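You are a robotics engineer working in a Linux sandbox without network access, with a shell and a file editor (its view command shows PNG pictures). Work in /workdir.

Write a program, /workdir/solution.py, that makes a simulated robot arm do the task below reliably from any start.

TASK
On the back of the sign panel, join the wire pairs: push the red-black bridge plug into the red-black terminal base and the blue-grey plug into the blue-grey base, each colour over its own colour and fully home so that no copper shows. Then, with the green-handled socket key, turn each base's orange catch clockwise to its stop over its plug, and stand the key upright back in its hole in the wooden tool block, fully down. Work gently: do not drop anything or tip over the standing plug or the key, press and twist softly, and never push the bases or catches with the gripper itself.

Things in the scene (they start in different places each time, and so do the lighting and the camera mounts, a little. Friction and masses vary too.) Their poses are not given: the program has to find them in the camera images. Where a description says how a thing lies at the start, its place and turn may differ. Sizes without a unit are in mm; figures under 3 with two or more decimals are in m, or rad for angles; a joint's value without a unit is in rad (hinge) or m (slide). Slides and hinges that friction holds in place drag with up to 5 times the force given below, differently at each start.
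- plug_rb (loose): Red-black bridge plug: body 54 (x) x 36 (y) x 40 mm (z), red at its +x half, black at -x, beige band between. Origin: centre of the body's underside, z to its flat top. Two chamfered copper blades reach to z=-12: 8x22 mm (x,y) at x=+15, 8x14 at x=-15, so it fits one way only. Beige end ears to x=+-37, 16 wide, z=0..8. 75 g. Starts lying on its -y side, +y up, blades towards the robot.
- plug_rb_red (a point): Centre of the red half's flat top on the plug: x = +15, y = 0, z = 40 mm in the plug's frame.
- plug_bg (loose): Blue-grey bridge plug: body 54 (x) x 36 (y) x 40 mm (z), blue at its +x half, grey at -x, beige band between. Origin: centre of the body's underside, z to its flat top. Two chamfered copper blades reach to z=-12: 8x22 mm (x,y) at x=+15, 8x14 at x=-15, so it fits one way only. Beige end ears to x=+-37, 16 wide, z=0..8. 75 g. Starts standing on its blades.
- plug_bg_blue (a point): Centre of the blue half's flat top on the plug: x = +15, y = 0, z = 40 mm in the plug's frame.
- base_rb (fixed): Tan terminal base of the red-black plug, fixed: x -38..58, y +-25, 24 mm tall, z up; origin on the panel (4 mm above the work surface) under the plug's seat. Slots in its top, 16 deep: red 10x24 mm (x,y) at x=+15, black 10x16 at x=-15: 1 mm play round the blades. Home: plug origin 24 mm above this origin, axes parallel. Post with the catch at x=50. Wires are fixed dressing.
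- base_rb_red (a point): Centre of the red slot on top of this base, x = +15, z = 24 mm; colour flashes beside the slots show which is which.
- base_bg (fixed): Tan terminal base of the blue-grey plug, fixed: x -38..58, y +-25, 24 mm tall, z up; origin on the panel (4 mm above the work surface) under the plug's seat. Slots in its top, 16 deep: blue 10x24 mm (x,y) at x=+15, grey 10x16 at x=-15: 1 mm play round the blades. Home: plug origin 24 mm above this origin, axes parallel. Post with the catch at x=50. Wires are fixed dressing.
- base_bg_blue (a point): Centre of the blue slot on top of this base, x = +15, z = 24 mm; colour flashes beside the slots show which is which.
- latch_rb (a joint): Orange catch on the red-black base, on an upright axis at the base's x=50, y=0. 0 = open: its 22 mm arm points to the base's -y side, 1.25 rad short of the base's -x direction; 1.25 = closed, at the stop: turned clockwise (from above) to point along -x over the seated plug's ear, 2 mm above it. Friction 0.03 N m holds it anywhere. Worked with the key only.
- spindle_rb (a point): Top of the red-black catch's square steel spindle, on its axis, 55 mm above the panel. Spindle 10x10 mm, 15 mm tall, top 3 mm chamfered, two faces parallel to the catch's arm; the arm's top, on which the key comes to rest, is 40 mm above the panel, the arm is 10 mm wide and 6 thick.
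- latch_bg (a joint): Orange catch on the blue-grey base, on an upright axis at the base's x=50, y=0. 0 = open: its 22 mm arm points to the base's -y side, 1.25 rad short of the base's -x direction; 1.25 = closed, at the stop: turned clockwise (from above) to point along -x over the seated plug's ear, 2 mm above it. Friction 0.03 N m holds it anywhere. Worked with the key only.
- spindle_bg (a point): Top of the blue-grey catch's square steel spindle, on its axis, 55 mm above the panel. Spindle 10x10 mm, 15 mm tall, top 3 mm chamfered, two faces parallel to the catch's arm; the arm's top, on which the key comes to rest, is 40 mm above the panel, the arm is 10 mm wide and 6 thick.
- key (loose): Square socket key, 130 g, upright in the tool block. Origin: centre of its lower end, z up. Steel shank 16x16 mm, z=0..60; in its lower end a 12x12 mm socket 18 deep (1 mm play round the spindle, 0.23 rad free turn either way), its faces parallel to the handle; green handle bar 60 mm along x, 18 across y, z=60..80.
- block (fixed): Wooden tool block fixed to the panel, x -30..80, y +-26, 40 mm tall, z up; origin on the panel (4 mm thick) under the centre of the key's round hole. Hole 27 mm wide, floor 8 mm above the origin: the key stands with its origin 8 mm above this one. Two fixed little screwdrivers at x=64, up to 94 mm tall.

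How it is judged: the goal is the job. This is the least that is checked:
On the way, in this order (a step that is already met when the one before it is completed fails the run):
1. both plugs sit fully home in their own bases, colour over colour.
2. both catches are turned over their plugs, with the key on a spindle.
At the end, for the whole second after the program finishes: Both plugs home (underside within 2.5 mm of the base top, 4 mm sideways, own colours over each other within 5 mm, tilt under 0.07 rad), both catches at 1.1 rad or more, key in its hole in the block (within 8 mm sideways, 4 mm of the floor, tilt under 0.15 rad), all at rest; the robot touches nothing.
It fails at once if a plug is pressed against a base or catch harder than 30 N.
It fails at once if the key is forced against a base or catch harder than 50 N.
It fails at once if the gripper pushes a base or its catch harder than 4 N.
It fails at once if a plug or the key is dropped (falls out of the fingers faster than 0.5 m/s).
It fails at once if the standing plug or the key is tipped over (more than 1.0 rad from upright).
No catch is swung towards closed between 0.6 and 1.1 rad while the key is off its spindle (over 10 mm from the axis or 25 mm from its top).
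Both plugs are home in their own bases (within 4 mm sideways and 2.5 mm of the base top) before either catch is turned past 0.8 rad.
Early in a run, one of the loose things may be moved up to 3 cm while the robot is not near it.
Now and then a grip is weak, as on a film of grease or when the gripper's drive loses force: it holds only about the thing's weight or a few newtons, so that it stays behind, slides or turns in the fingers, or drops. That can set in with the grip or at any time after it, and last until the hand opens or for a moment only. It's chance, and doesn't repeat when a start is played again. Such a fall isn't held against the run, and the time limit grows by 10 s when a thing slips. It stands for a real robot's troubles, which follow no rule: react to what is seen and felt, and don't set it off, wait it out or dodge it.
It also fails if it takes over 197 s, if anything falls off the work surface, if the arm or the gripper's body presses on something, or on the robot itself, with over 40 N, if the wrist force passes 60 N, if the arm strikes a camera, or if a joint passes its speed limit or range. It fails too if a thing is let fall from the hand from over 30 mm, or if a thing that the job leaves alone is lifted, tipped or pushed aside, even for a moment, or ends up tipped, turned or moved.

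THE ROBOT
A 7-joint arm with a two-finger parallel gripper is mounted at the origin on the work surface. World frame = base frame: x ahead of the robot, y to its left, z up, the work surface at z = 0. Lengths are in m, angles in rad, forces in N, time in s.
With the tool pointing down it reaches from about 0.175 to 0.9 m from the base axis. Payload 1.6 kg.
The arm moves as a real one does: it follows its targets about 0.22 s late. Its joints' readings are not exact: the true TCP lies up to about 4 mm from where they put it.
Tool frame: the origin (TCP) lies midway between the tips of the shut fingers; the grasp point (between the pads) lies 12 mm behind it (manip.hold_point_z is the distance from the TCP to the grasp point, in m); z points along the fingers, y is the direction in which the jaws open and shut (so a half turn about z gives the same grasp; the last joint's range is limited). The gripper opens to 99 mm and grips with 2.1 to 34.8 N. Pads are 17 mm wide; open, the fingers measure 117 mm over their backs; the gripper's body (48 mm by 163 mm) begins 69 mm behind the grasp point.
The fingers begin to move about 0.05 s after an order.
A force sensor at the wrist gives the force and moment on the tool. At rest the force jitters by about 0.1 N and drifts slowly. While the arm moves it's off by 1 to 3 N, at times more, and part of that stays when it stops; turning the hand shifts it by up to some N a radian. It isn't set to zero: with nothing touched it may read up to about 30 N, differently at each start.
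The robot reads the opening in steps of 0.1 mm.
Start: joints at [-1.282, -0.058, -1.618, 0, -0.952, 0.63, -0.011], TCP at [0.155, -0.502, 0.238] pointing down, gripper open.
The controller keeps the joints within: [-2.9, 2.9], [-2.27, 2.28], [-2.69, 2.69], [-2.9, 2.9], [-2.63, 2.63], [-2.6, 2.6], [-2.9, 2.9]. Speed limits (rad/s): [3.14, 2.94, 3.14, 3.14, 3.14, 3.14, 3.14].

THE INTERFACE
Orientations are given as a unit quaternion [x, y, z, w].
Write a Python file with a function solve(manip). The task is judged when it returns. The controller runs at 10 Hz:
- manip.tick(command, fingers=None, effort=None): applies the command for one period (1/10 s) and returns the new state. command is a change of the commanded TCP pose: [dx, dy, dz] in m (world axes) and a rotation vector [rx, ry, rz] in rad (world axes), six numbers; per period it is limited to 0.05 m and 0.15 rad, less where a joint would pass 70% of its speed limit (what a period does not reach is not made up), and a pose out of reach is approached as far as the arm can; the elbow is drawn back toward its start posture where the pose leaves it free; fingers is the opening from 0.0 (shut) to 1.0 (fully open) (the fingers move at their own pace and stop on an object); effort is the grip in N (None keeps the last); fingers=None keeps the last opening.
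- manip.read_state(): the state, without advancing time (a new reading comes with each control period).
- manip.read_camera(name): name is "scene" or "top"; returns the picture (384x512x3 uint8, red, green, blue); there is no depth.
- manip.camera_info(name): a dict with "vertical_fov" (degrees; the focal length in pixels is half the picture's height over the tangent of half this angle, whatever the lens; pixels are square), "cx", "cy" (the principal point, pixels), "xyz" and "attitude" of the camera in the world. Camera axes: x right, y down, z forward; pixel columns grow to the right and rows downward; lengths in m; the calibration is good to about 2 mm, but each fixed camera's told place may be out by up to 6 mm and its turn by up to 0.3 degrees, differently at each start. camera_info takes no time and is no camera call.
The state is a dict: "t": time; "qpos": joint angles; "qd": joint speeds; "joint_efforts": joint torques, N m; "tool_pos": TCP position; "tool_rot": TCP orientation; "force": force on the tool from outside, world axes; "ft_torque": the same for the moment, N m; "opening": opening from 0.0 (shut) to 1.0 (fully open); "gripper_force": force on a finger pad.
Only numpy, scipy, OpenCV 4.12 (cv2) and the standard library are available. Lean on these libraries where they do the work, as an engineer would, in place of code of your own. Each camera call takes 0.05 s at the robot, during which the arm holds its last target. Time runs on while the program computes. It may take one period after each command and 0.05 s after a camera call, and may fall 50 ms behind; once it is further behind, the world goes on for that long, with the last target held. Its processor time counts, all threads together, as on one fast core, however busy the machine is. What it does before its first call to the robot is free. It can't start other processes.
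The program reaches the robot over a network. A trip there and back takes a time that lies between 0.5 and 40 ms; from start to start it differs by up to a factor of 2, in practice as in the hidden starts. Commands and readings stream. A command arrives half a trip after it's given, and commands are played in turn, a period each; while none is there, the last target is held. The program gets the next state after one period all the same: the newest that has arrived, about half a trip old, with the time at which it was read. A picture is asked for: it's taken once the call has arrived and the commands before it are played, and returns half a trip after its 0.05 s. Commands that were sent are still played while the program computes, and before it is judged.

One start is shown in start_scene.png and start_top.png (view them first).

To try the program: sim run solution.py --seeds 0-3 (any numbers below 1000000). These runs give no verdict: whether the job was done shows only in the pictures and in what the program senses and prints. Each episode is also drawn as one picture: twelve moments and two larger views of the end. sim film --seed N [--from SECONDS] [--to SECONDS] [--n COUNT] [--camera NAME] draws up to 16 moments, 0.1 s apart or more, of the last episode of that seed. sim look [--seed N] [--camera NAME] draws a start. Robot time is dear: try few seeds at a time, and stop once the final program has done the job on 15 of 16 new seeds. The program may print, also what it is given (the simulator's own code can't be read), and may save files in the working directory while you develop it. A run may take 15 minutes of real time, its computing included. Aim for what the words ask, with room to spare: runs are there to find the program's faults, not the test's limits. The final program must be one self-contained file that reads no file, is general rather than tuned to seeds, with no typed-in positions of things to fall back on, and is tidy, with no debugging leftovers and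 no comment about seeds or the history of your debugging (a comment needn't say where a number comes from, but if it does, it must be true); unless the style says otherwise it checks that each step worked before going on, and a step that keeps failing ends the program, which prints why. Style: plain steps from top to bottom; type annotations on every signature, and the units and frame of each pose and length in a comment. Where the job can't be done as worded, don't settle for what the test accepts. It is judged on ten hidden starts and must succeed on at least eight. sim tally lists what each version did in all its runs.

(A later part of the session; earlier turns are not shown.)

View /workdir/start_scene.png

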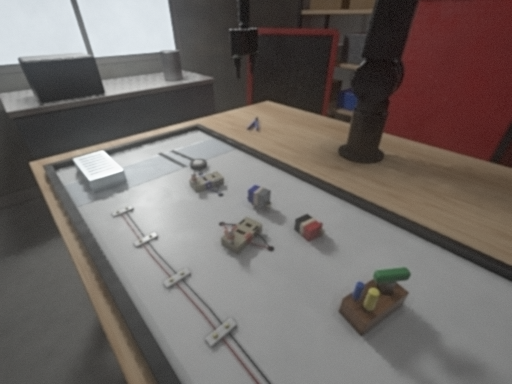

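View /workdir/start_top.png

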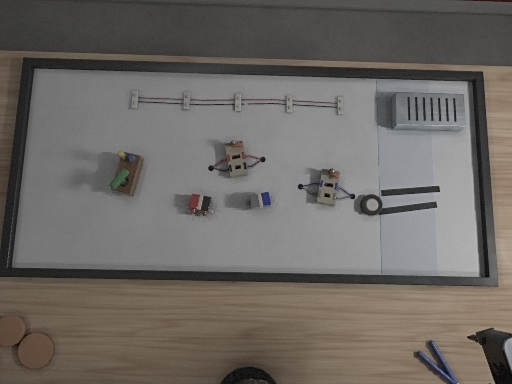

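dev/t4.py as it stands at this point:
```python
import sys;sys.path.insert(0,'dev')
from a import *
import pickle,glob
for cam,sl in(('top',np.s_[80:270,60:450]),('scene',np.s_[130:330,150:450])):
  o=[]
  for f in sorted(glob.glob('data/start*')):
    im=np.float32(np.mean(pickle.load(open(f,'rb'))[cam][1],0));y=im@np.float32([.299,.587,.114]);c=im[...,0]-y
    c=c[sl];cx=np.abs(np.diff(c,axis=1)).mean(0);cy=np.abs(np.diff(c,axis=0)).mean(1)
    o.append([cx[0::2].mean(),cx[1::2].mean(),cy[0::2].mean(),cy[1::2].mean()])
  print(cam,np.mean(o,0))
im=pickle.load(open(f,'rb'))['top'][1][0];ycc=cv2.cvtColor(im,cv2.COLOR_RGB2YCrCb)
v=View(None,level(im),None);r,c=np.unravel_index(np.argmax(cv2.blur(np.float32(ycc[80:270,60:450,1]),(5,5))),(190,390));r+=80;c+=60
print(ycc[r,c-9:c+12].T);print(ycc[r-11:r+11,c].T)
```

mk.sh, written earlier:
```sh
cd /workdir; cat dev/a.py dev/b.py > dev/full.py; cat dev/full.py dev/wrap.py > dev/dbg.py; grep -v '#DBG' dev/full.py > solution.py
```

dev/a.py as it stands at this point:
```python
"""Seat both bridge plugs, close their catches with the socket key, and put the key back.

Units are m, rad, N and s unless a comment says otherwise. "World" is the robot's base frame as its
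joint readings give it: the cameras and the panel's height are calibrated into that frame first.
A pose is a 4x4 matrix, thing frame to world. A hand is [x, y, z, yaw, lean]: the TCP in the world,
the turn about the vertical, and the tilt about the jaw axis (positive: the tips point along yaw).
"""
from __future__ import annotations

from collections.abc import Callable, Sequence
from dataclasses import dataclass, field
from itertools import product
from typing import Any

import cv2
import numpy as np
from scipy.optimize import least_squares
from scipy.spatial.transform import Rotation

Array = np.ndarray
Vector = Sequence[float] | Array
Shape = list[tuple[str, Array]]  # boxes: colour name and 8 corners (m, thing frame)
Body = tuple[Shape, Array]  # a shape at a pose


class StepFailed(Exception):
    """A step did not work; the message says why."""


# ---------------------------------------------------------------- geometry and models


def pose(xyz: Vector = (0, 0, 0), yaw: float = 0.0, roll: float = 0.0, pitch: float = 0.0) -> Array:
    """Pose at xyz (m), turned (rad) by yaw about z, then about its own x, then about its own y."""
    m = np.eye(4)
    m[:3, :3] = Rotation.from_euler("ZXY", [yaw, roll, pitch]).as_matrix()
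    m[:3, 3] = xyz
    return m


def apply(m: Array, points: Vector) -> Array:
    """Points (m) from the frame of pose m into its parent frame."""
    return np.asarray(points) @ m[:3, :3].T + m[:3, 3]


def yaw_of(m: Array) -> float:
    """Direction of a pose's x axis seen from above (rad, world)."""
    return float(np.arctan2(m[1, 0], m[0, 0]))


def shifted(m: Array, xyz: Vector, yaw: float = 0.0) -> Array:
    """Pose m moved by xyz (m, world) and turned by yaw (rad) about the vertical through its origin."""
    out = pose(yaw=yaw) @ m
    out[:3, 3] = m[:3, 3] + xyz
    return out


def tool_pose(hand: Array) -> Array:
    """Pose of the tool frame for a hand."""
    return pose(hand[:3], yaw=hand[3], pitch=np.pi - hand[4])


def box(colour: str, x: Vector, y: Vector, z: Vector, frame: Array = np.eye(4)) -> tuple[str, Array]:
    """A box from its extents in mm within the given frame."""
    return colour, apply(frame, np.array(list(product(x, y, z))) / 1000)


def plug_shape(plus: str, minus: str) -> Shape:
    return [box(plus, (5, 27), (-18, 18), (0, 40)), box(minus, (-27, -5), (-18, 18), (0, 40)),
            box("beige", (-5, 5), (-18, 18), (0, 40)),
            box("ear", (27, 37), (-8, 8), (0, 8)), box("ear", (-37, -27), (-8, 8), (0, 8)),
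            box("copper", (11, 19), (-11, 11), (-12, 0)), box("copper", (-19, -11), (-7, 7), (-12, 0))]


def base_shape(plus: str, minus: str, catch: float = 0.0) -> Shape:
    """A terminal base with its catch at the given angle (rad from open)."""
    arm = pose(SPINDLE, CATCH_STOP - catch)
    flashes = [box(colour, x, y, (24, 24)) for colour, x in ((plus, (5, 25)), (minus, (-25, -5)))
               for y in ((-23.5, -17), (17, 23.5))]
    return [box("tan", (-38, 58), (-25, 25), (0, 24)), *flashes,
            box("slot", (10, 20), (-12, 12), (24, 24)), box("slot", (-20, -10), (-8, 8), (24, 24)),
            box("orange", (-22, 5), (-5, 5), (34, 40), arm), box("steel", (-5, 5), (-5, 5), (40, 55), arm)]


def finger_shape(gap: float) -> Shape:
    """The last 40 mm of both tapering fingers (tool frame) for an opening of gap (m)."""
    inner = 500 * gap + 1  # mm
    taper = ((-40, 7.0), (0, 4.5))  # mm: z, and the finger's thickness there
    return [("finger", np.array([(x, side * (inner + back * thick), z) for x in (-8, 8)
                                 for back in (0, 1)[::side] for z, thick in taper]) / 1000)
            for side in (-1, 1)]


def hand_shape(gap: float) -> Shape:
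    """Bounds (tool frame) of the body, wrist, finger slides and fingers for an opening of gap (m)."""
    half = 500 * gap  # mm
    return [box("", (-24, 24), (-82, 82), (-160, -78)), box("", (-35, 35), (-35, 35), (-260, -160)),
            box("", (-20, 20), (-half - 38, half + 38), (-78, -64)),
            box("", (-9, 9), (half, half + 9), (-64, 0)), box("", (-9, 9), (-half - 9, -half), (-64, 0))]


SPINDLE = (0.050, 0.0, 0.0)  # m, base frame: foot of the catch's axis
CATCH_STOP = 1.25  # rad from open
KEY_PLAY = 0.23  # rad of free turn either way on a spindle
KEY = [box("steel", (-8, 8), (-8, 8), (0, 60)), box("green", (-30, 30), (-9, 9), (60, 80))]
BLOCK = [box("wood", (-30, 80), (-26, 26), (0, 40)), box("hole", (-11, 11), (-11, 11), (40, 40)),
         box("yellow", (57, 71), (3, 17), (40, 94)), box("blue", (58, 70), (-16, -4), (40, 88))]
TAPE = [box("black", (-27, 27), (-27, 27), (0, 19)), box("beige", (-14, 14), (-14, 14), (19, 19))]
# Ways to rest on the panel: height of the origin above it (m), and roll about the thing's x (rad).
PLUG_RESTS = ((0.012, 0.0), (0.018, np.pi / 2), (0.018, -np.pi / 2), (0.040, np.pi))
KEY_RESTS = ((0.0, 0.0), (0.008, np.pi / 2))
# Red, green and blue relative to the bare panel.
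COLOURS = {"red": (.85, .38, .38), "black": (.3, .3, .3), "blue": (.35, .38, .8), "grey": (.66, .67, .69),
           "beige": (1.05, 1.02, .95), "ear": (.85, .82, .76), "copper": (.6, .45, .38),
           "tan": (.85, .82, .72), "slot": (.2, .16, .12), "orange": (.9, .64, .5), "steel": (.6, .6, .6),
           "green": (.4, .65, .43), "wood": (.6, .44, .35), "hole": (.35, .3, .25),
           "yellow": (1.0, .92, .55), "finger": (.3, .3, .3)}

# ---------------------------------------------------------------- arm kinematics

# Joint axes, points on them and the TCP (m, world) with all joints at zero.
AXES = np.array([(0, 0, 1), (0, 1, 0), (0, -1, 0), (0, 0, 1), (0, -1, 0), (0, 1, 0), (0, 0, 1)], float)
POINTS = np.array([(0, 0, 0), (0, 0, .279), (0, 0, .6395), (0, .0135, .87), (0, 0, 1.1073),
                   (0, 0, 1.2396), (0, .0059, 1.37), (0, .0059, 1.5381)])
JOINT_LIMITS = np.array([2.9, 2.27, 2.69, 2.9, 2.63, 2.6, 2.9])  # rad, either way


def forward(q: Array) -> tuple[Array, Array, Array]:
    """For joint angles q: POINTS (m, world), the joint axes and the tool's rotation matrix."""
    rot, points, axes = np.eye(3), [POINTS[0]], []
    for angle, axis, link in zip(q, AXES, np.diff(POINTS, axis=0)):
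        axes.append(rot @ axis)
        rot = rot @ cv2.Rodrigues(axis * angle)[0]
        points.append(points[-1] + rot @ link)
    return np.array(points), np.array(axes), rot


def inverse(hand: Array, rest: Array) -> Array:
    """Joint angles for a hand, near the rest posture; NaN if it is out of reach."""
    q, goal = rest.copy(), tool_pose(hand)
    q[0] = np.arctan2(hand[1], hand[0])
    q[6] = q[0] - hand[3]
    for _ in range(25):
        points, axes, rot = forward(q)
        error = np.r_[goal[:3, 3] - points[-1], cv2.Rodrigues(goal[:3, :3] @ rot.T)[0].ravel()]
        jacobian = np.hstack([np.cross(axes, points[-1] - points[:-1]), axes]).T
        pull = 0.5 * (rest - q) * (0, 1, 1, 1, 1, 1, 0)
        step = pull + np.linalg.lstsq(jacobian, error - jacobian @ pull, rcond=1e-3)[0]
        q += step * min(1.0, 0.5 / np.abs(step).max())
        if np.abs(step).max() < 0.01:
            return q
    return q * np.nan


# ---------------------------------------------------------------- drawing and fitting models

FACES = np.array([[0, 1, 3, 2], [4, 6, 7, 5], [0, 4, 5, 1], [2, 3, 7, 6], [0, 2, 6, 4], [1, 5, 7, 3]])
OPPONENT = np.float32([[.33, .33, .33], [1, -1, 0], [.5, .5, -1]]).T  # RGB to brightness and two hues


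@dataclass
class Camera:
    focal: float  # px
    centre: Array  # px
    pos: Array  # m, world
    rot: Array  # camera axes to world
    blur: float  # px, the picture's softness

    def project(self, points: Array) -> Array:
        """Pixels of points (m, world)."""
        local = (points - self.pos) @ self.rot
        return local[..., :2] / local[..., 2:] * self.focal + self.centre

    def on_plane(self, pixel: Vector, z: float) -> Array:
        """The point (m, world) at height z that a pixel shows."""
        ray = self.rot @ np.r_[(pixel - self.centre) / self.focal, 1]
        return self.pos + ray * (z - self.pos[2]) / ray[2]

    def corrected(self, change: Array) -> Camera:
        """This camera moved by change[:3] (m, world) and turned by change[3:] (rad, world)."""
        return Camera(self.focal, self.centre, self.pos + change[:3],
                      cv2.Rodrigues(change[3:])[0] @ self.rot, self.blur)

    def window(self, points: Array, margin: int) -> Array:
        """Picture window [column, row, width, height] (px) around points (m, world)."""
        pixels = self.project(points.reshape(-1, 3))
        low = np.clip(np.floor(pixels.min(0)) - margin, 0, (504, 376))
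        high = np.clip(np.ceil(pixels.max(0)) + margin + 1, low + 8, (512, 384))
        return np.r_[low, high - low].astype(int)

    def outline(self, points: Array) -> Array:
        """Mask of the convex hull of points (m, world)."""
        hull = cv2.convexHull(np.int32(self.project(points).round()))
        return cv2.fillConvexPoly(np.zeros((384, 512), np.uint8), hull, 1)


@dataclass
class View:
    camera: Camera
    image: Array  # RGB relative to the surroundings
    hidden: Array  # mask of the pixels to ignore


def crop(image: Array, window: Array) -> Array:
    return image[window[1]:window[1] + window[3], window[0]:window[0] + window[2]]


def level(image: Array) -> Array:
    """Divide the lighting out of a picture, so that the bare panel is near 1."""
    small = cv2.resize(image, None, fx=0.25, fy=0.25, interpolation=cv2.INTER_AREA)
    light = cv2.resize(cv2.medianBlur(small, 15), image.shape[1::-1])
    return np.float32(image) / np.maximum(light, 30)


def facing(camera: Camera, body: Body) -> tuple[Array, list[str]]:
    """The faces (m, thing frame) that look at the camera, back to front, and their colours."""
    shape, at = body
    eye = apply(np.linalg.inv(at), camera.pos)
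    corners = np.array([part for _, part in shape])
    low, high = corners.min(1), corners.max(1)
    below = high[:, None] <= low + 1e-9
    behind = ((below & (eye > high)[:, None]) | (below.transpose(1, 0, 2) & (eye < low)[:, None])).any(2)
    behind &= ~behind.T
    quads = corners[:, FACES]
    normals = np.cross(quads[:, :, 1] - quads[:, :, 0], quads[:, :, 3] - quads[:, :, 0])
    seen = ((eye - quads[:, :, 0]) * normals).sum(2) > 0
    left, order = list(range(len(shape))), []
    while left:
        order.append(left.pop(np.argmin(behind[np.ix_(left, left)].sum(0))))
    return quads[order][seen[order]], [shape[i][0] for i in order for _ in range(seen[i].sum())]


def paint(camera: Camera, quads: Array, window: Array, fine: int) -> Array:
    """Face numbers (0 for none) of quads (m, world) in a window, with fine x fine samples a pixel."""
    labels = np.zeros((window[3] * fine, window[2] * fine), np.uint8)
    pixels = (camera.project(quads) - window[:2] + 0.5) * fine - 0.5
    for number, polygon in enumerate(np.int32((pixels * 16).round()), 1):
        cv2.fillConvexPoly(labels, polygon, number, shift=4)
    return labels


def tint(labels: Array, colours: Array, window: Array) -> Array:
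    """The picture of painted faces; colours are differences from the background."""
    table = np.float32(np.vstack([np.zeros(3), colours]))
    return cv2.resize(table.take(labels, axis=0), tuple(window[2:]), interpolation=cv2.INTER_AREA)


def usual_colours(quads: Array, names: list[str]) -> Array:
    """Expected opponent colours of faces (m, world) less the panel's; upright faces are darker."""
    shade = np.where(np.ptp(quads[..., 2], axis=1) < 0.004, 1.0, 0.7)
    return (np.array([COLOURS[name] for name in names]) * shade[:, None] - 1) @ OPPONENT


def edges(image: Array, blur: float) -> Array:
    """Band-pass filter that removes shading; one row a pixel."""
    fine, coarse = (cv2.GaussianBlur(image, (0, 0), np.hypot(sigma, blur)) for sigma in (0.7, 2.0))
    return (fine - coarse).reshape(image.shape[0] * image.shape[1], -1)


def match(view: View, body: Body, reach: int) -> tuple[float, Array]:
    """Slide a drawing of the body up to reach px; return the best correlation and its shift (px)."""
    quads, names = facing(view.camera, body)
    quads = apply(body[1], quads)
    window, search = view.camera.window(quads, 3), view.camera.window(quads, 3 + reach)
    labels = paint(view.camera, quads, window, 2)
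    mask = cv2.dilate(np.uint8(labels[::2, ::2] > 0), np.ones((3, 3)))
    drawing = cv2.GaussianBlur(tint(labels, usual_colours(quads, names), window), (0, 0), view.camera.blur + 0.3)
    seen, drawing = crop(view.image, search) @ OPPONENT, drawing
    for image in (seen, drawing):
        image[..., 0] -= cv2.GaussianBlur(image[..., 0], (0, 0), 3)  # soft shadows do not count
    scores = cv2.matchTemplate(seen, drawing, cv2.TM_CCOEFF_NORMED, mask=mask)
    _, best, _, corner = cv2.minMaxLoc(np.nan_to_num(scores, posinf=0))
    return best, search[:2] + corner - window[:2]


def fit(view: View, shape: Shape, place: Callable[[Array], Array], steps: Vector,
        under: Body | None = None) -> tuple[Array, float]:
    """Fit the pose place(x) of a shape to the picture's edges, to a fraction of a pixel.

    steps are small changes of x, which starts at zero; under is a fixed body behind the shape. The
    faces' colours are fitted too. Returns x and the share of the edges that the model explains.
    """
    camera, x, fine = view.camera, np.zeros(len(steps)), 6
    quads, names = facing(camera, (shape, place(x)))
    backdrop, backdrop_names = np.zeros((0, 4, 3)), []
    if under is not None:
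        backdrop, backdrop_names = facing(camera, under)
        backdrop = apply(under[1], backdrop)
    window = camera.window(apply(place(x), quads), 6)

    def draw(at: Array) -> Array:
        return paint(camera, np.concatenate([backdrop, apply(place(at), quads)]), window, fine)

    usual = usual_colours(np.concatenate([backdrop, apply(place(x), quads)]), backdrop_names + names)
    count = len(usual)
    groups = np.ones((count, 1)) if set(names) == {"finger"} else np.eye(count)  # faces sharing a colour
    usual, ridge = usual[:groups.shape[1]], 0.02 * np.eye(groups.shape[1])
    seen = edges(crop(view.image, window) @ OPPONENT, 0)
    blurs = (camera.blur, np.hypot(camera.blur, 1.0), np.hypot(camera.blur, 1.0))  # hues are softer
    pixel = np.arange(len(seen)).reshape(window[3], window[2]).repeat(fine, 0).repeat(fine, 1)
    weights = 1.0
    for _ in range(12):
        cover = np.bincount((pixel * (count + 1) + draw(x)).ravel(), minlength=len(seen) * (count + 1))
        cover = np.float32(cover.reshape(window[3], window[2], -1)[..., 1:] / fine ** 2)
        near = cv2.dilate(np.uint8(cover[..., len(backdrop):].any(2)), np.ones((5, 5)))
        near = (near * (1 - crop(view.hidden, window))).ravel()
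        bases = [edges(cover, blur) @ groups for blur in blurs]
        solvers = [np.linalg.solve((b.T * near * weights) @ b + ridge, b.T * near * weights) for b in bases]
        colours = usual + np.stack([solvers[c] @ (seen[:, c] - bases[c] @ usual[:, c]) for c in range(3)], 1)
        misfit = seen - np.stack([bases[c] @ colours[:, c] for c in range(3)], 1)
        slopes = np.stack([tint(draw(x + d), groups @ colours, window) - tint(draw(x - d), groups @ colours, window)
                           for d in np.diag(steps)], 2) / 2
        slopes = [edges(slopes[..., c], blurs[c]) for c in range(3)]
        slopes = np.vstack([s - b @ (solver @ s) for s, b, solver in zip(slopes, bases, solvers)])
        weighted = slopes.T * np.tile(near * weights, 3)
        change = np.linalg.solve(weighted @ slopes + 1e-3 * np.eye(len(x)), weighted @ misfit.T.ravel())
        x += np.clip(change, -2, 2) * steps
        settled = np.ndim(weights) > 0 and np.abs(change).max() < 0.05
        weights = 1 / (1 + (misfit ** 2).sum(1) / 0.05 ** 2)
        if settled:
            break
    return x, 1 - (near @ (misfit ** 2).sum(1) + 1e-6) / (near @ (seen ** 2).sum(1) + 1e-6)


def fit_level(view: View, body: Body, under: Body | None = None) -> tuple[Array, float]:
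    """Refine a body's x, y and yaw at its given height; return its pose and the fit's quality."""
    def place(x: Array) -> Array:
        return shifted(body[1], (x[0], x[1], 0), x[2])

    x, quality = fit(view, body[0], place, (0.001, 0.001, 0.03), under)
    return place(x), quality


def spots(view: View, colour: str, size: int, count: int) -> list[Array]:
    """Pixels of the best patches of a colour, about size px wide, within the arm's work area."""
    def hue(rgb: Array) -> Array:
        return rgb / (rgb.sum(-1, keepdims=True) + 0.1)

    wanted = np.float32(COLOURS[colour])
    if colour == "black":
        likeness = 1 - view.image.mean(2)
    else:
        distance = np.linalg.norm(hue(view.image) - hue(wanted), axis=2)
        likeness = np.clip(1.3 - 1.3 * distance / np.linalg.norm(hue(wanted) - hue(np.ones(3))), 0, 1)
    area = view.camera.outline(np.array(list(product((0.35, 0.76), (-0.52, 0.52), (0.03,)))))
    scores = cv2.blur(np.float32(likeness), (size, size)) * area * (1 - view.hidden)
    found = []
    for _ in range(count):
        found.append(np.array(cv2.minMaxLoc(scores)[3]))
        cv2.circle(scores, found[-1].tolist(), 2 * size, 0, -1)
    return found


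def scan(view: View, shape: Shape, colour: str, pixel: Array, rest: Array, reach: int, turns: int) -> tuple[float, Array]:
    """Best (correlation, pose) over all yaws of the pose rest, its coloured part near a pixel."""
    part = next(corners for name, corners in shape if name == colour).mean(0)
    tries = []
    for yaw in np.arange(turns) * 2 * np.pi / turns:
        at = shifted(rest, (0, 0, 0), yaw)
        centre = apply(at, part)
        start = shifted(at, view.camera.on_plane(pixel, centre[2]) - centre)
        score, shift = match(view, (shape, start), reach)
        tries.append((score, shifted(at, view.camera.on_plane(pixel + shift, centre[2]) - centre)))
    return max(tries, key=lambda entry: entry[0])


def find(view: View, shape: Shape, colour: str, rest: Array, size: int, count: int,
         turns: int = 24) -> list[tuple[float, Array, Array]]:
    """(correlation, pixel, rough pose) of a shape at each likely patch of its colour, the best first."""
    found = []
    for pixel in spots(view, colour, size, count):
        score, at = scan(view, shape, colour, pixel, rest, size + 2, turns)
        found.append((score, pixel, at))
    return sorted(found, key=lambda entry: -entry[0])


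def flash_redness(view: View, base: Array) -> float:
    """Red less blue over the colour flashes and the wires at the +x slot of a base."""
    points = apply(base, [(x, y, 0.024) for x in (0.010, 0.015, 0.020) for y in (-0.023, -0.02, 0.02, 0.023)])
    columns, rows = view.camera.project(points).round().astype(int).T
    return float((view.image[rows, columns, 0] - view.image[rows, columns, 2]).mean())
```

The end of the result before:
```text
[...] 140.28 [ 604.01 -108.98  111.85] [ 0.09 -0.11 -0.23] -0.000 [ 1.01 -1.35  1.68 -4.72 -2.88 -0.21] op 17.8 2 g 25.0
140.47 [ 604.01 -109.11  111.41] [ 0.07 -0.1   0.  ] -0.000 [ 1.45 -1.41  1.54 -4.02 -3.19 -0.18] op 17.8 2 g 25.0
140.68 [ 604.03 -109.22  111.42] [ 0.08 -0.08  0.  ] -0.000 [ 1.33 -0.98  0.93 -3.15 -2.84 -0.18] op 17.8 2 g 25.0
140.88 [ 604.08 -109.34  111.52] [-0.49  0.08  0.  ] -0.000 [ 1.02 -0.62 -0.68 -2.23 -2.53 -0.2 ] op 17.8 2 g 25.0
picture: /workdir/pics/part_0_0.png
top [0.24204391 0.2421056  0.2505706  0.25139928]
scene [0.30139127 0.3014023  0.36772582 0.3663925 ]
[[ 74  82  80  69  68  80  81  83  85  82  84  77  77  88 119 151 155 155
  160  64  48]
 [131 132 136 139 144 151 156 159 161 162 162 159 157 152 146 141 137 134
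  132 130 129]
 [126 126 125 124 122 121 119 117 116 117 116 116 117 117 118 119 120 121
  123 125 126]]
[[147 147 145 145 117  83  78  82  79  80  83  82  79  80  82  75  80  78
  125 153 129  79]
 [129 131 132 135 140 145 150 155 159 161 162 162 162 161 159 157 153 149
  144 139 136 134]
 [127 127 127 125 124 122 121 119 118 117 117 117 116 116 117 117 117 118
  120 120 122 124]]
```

```bash
cd /workdir; cat > dev/t5.py <<'E'
import sys;sys.path.insert(0,'dev')
from full import *
import pickle
log,pics,keep,ci=pickle.load(open(f'data/run_{sys.argv[1]}.pkl','rb'))
cams={k:Camera(**v) for k,v in keep['cams'].items()};rows={'top':[],'scene':[]}
for n,st,im in pics:
    if st['t']>float(sys.argv[2]) and st['tool_pos'][0]<.3:
        c=cams[n];p=c.project(apply(keep['block'],(0,0,.06))).astype(int);w=np.r_[p-20,40,40]
        z=cv2.resize(crop(im,w),None,fx=12,fy=12,interpolation=cv2.INTER_CUBIC);z=np.uint8(np.clip(z*1.4,0,255))
        top=View(cams['top'],level(im),np.zeros((384,512),np.uint8))
        if n=='top':
            W=World([Pair('a',('blue','grey'),keep['bases'][0]),Pair('a',('blue','grey'),keep['bases'][1])],keep['panel'],keep['block']);locate_key(top,top,W)
        for q in facing(c,(KEY,W.key))[0]: cv2.polylines(z,[np.int32((c.project(apply(W.key,q))-w[:2]+.5)*12)],True,(255,255,0))
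        for q in facing(c,(BLOCK,W.block))[0]: cv2.polylines(z,[np.int32((c.project(apply(W.block,q))-w[:2]+.5)*12)],True,(255,0,255))
        rows[n].append(z)
cv2.imwrite('dev/z.png',np.vstack([np.hstack(r) for r in rows.values()])[...,::-1])
E
python3 dev/t5.py 122085 65
```

View /workdir/dev/z.png

View /workdir/pics/part_0_0.png

```text
key [-0.0002 -0.0026  0.    ] 2.879
key [-0.0002 -0.0024  0.    ] 2.665
key [ 0.1626 -0.4523  0.    ] 1.41
key [-0.0011 -0.001   0.    ] 1.41
key [ 0.0013 -0.0035  0.    ] 2.667
```

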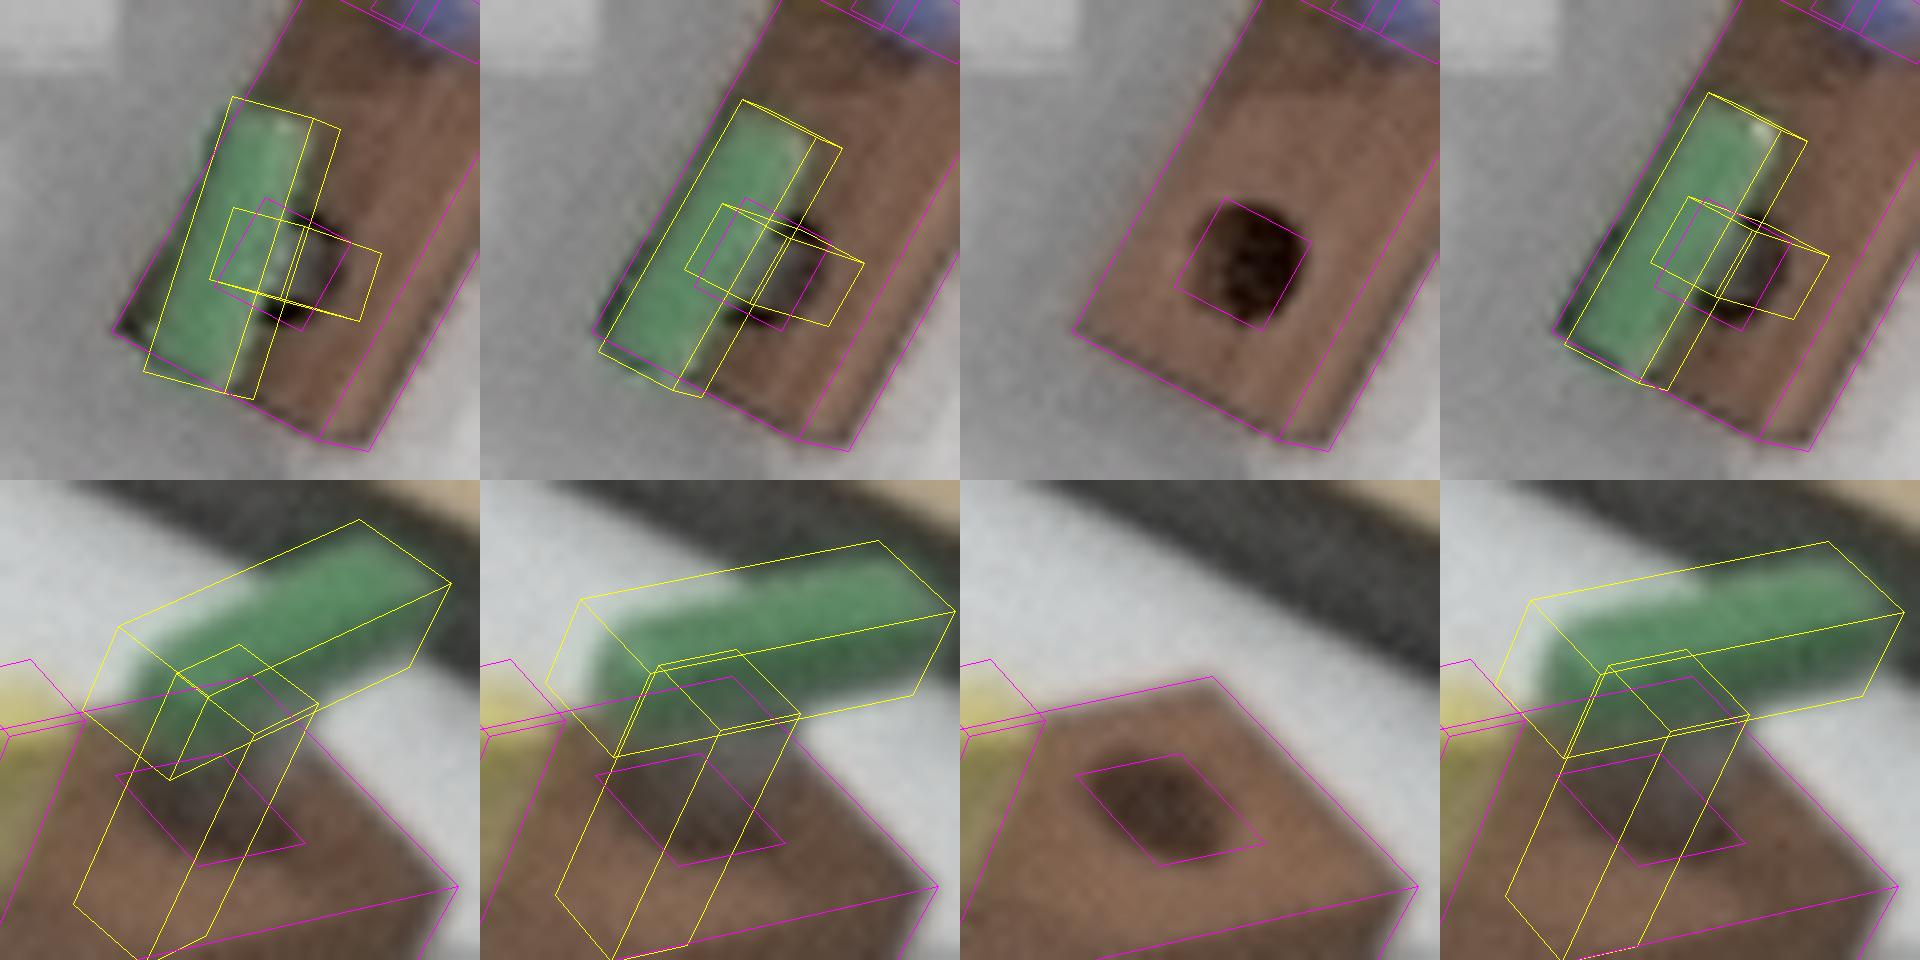

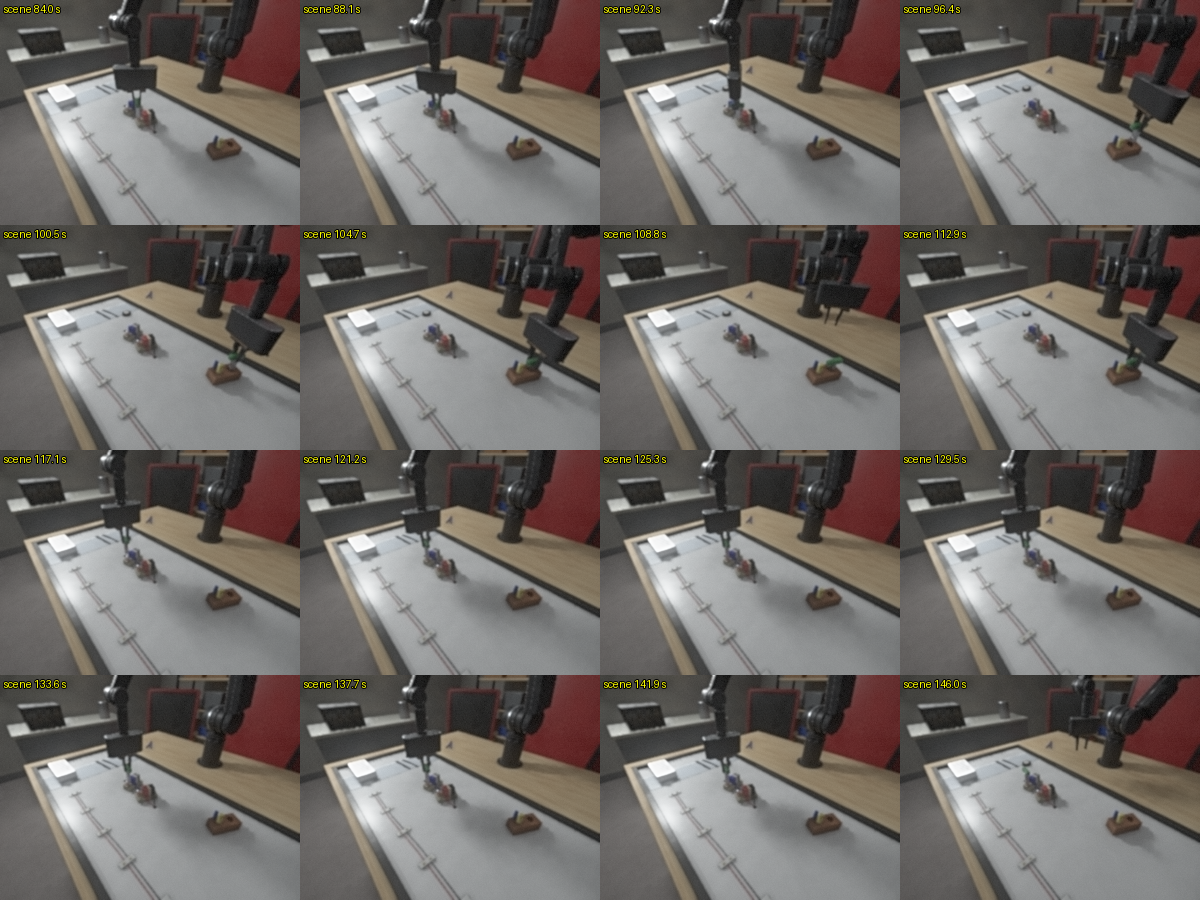

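```bash
cd /workdir; cat > dev/t4.py <<'E'
import sys;sys.path.insert(0,'dev')
from a import *
import pickle,glob
from scipy.ndimage import shift as sh_
def mk(i,b): return Camera(192/np.tan(np.radians(i['vertical_fov'])/2),np.array([i['cx'],i['cy']]),i['xyz'],Rotation.from_quat(i['attitude']).as_matrix(),b)
out=[]
for f in sorted(glob.glob('data/start*')):
    d=pickle.load(open(f,'rb'));cam=mk(d['top'][0],0.3);im=level(np.uint8(np.mean(d['top'][1],0)));v=View(cam,im,np.zeros((384,512),np.uint8))
    for c,r in((('blue','grey'),0),(('red','black'),1)):
        sh=plug_shape(*c);a=find(v,sh,c[0],pose((0,0,.004+PLUG_RESTS[r][0]),roll=PLUG_RESTS[r][1]),6,2)[0][2]
        y=im@np.float32([.299,.587,.114]);a,_=fit_level(View(cam,np.dstack([y]*3),v.hidden),(sh,a))
        q,n=facing(cam,(sh,a));q=apply(a,q);w=cam.window(q,7);lab=paint(cam,q,w,6)
        C=crop(im[...,2 if r==0 else 0]-y,w)
        cov=[cv2.resize(np.float32(lab==i+1),tuple(w[2:]),interpolation=cv2.INTER_AREA) for i in range(len(n)) if n[i] in(c[0],'copper')]
        def res(x):
            A=np.stack([sh_(cv2.GaussianBlur(k,(0,0),abs(x[2])),(x[1],x[0]),order=3).ravel() for k in cov]+[np.ones(C.size)],1)
            return C.ravel()-A@np.linalg.lstsq(A,C.ravel(),rcond=None)[0]
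        out.append(least_squares(res,[.1,.1,1.5],diff_step=.05).x)
out=np.array(out);print(out[0::2].mean(0),out[0::2].std(0),out[1::2].mean(0),out[1::2].std(0))
log,pics,keep,ci=pickle.load(open('data/run_122085.pkl','rb'))
cam=Camera(**keep['cams']['top']);T=[p[2] for p in pics if p[0]=='top' and p[1]['tool_pos'][0]<.3]
g=(np.arange(480)-240+.5)/4000;X,Y=np.meshgrid(g,-g);o=[]
for im in(T[-4],T[-1]):
  for b in keep['bases']:
    p=np.float32(cam.project(apply(b,np.stack([X+.02,Y,X*0+.04],-1))));z=np.uint8(np.clip(cv2.remap(im,p[...,0],p[...,1],cv2.INTER_CUBIC)*1.4,0,255));z[240,::4]=z[::4,360]=(0,255,0);o.append(z)
cv2.imwrite('dev/z.png',np.hstack(o)[...,::-1])
E
python3 dev/t4.py
```

View /workdir/dev/z.png

```text
[0.04983266 0.0777791  1.46029366] [0.35344968 0.38434406 0.09708681] [0.07645758 0.06432453 2.24588601] [0.09918862 0.19224997 0.14710738]
```

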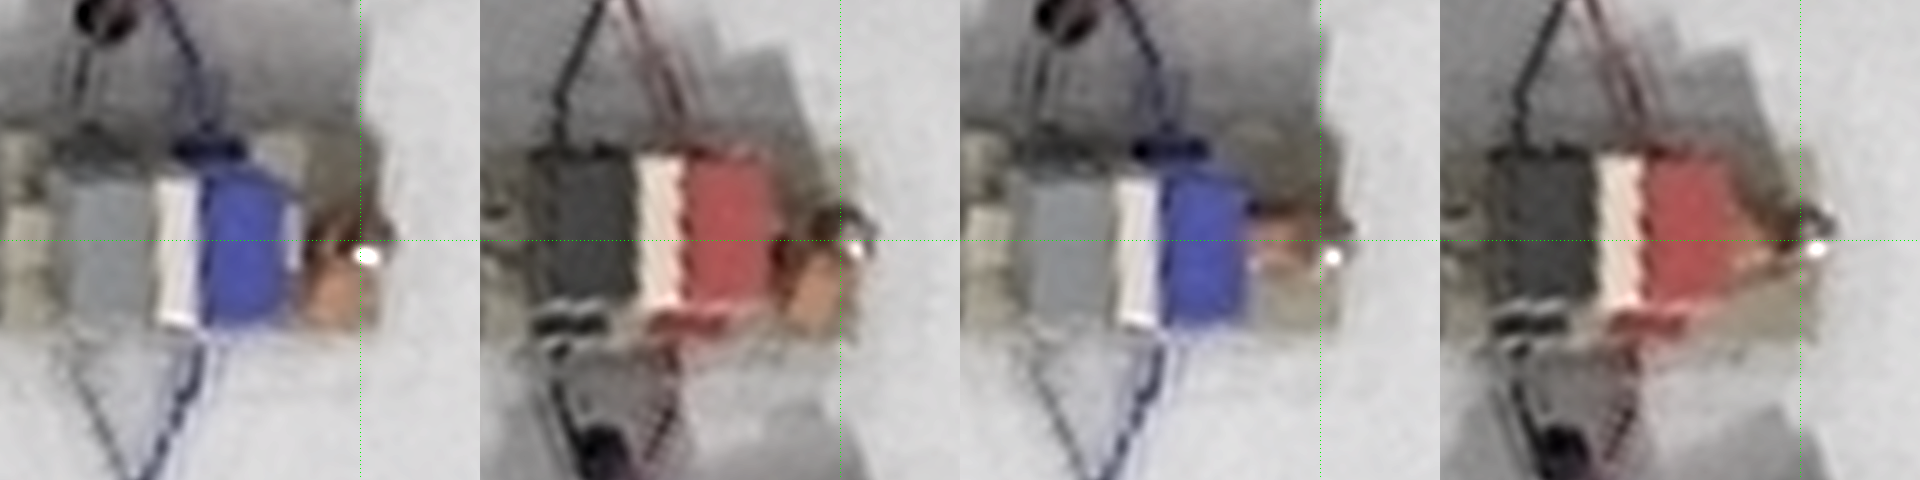

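```bash
cd /workdir; python3 - <<'E'
s=open('dev/a.py').read()
s=s.replace("OPPONENT = np.float32([[.33, .33, .33], [1, -1, 0], [.5, .5, -1]]).T  # RGB to brightness and two hues","OPPONENT = np.float32([[.3, .59, .11], [.98, -.826, -.154], [-.33, -.649, .979]]).T  # RGB to brightness and two hues")
s=s.replace("np.hypot(camera.blur, 1.0), np.hypot(camera.blur, 1.0))","np.hypot(camera.blur, 2.0), np.hypot(camera.blur, 1.4))")
open('dev/a.py','w').write(s)
E
sh dev/mk.sh; cat > dev/t6.py <<'E'
import sys;sys.path.insert(0,'dev')
from full import *
import pickle,glob
np.set_printoptions(precision=1,suppress=True,linewidth=170,sign=' ',floatmode='fixed')
def mk(i,b): return Camera(192/np.tan(np.radians(i['vertical_fov'])/2),np.array([i['cx'],i['cy']]),i['xyz'],Rotation.from_quat(i['attitude']).as_matrix(),b)
out=[]
for f in sorted(glob.glob('data/start*')):
    d=pickle.load(open(f,'rb'));cam=mk(d['top'][0],0.3);v=View(cam,level(d['top'][1][0]),np.zeros((384,512),np.uint8))
    W=World([Pair('a',('blue','grey')),Pair('b',('red','black'))]);find_fixtures(v,W)
    g=green_only(v);g.camera.blur=1.9;H=[box('black',(-30,30),(-9.5,9.5),(71,71))];H2=[box('green',(-29.5,29.5),(-9,9),(71,71))]
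    px=spots(v,'green',5,1)[0];s,a=scan(g,H,'black',px,pose((0,0,.012)),10,36);a,q=fit_level(g,(H,a))
    def pl(x): return shifted(W.block,(x[0],x[1],0),x[2])
    kin=[(n,apply(np.linalg.inv(W.block)@a,c)) for n,c in H2]
    b2,qb=fit_level(v,(BLOCK+kin,W.block))
    b,q2=fit_level(v,(H2,a),(BLOCK,b2))
    r=np.r_[(a-W.block)[:2,3],(b-W.block)[:2,3],(b2-W.block)[:2,3],(a-b2)[:2,3],(b-b2)[:2,3]]*1e3;out.append(r)
    print(f'{W.block[1,3]:5.2f}',r,f'{s:.2f} {q:.2f} {q2:.2f} {qb:.2f} {yaw_of(a)-yaw_of(b):.3f}',[round(yaw_of(p.base),2) for p in W.pairs],W.tape is None)
print(np.mean(out,0),np.std(out,0))
E
python3 dev/t6.py
```

```text
-0.39 [-1.6 -2.0 -0.2 -2.0 -0.1 -0.0 -1.5 -2.0 -0.1 -2.0] 0.98 0.97 0.68 0.55 -0.032 [-0.07, 0.32] False
 0.43 [ 0.9  1.0  0.3  0.0 -0.0 -0.1  1.0  1.1  0.3  0.1] 0.94 0.95 0.70 0.60 -0.020 [-0.26, -0.32] False
 0.31 [ 1.2 -0.4  1.0 -2.1 -0.3 -0.4  1.5 -0.1  1.3 -1.7] 0.97 0.97 0.58 0.43 0.011 [0.24, -0.24] False
 0.32 [ 0.2  0.1 -0.9 -0.5 -0.3 -0.3  0.4  0.3 -0.7 -0.3] 0.96 0.98 0.84 0.66 0.000 [-0.26, -0.21] False
-0.23 [ 1.3 -1.6 -0.0 -2.2 -0.2 -0.0  1.5 -1.6  0.1 -2.1] 0.97 0.95 0.72 0.55 -0.013 [-0.35, -0.16] False
-0.40 [ 0.6 -2.1 -0.4 -3.4 -0.2 -0.2  0.8 -1.9 -0.2 -3.2] 0.94 0.96 0.45 0.37 0.032 [0.15, 0.27] False
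 0.40 [ 0.4 -0.8 -0.5  0.3 -0.2  0.1  0.6 -0.9 -0.3  0.2] 0.94 0.97 0.70 0.63 0.047 [-0.09, -0.32] False
-0.37 [ 0.3 -1.2  1.1 -1.4  0.0  0.2  0.3 -1.4  1.0 -1.6] 0.96 0.95 0.68 0.56 0.013 [0.25, -0.09] False
 0.38 [ 0.7 -1.0  0.7 -1.5 -0.1 -0.1  0.8 -0.9  0.8 -1.4] 0.93 0.97 0.65 0.69 -0.002 [0.05, -0.28] False
 0.26 [ 1.2 -0.2  1.6 -1.3  0.0 -0.3  1.2  0.1  1.6 -1.0] 0.97 0.98 0.80 0.71 0.010 [0.07, -0.08] False
 0.23 [-0.2 -0.5 -0.4 -1.4 -0.2 -0.0 -0.0 -0.5 -0.2 -1.4] 0.93 0.95 0.71 0.64 0.013 [0.04, -0.29] False
 0.34 [ 0.8 -0.4 -0.3 -0.6  0.0 -0.1  0.8 -0.3 -0.3 -0.6] 0.94 0.98 0.65 0.70 0.001 [0.17, -0.34] False
-0.34 [ 0.2 -2.3 -0.0 -2.8  0.1  0.1  0.1 -2.4 -0.1 -2.9] 0.95 0.95 0.52 0.40 0.043 [0.35, 0.02] False
-0.29 [ 0.8 -1.4 -1.1 -2.5  0.0  0.0  0.8 -1.4 -1.1 -2.5] 0.93 0.96 0.48 0.50 -0.046 [-0.26, -0.28] False
-0.31 [ 2.5 -1.4  2.5 -2.1  0.4  0.0  2.1 -1.4  2.1 -2.1] 0.93 0.94 0.57 0.45 -0.014 [0.24, 0.13] False
 0.31 [ 1.4 -0.2  1.0 -0.7  0.0 -0.1  1.4 -0.1  1.0 -0.6] 0.98 0.98 0.75 0.73 -0.009 [-0.19, -0.25] False
-0.27 [ 0.6 -1.6 -0.1 -1.7 -0.1 -0.1  0.7 -1.4  0.0 -1.5] 0.94 0.94 0.56 0.51 -0.032 [-0.29, -0.28] False
 0.41 [ 0.0  0.2 -0.3 -0.6  0.1 -0.1 -0.1  0.3 -0.4 -0.4] 0.95 0.97 0.81 0.72 -0.047 [-0.34, -0.15] False
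 0.42 [ 0.4  0.3  0.0 -1.2 -0.4 -0.2  0.9  0.5  0.5 -1.0] 0.98 0.98 0.80 0.63 -0.002 [-0.24, 0.07] False
-0.23 [ 1.5 -1.9  0.4 -3.7  0.0 -0.0  1.5 -1.9  0.4 -3.6] 0.97 0.96 0.62 0.53 -0.026 [-0.23, -0.28] False
 0.35 [ 0.9 -0.1  0.4 -1.5 -0.2 -0.5  1.1  0.3  0.6 -1.1] 0.93 0.96 0.62 0.55 0.000 [-0.11, -0.06] False
 0.23 [ 1.4  1.0  1.9  0.0 -0.1 -0.2  1.4  1.2  1.9  0.3] 0.96 0.98 0.71 0.60 -0.000 [0.23, -0.18] False
-0.44 [ 0.6 -0.7 -0.8  2.0 -0.7  1.2  1.2 -1.9 -0.1  0.8] 0.94 0.95 0.30 0.41 0.061 [-0.08, 0.21] False
-0.39 [-0.2 -4.2 -1.6 -7.3 -0.7 -1.6  0.5 -2.6 -0.9 -5.7] 0.92 0.96 0.27 0.28 -0.091 [0.3, 0.21] False
[ 0.7 -0.9  0.2 -1.6 -0.1 -0.1  0.8 -0.8  0.3 -1.5] [ 0.8  1.1  1.0  1.7  0.2  0.4  0.7  1.1  0.8  1.4]
```

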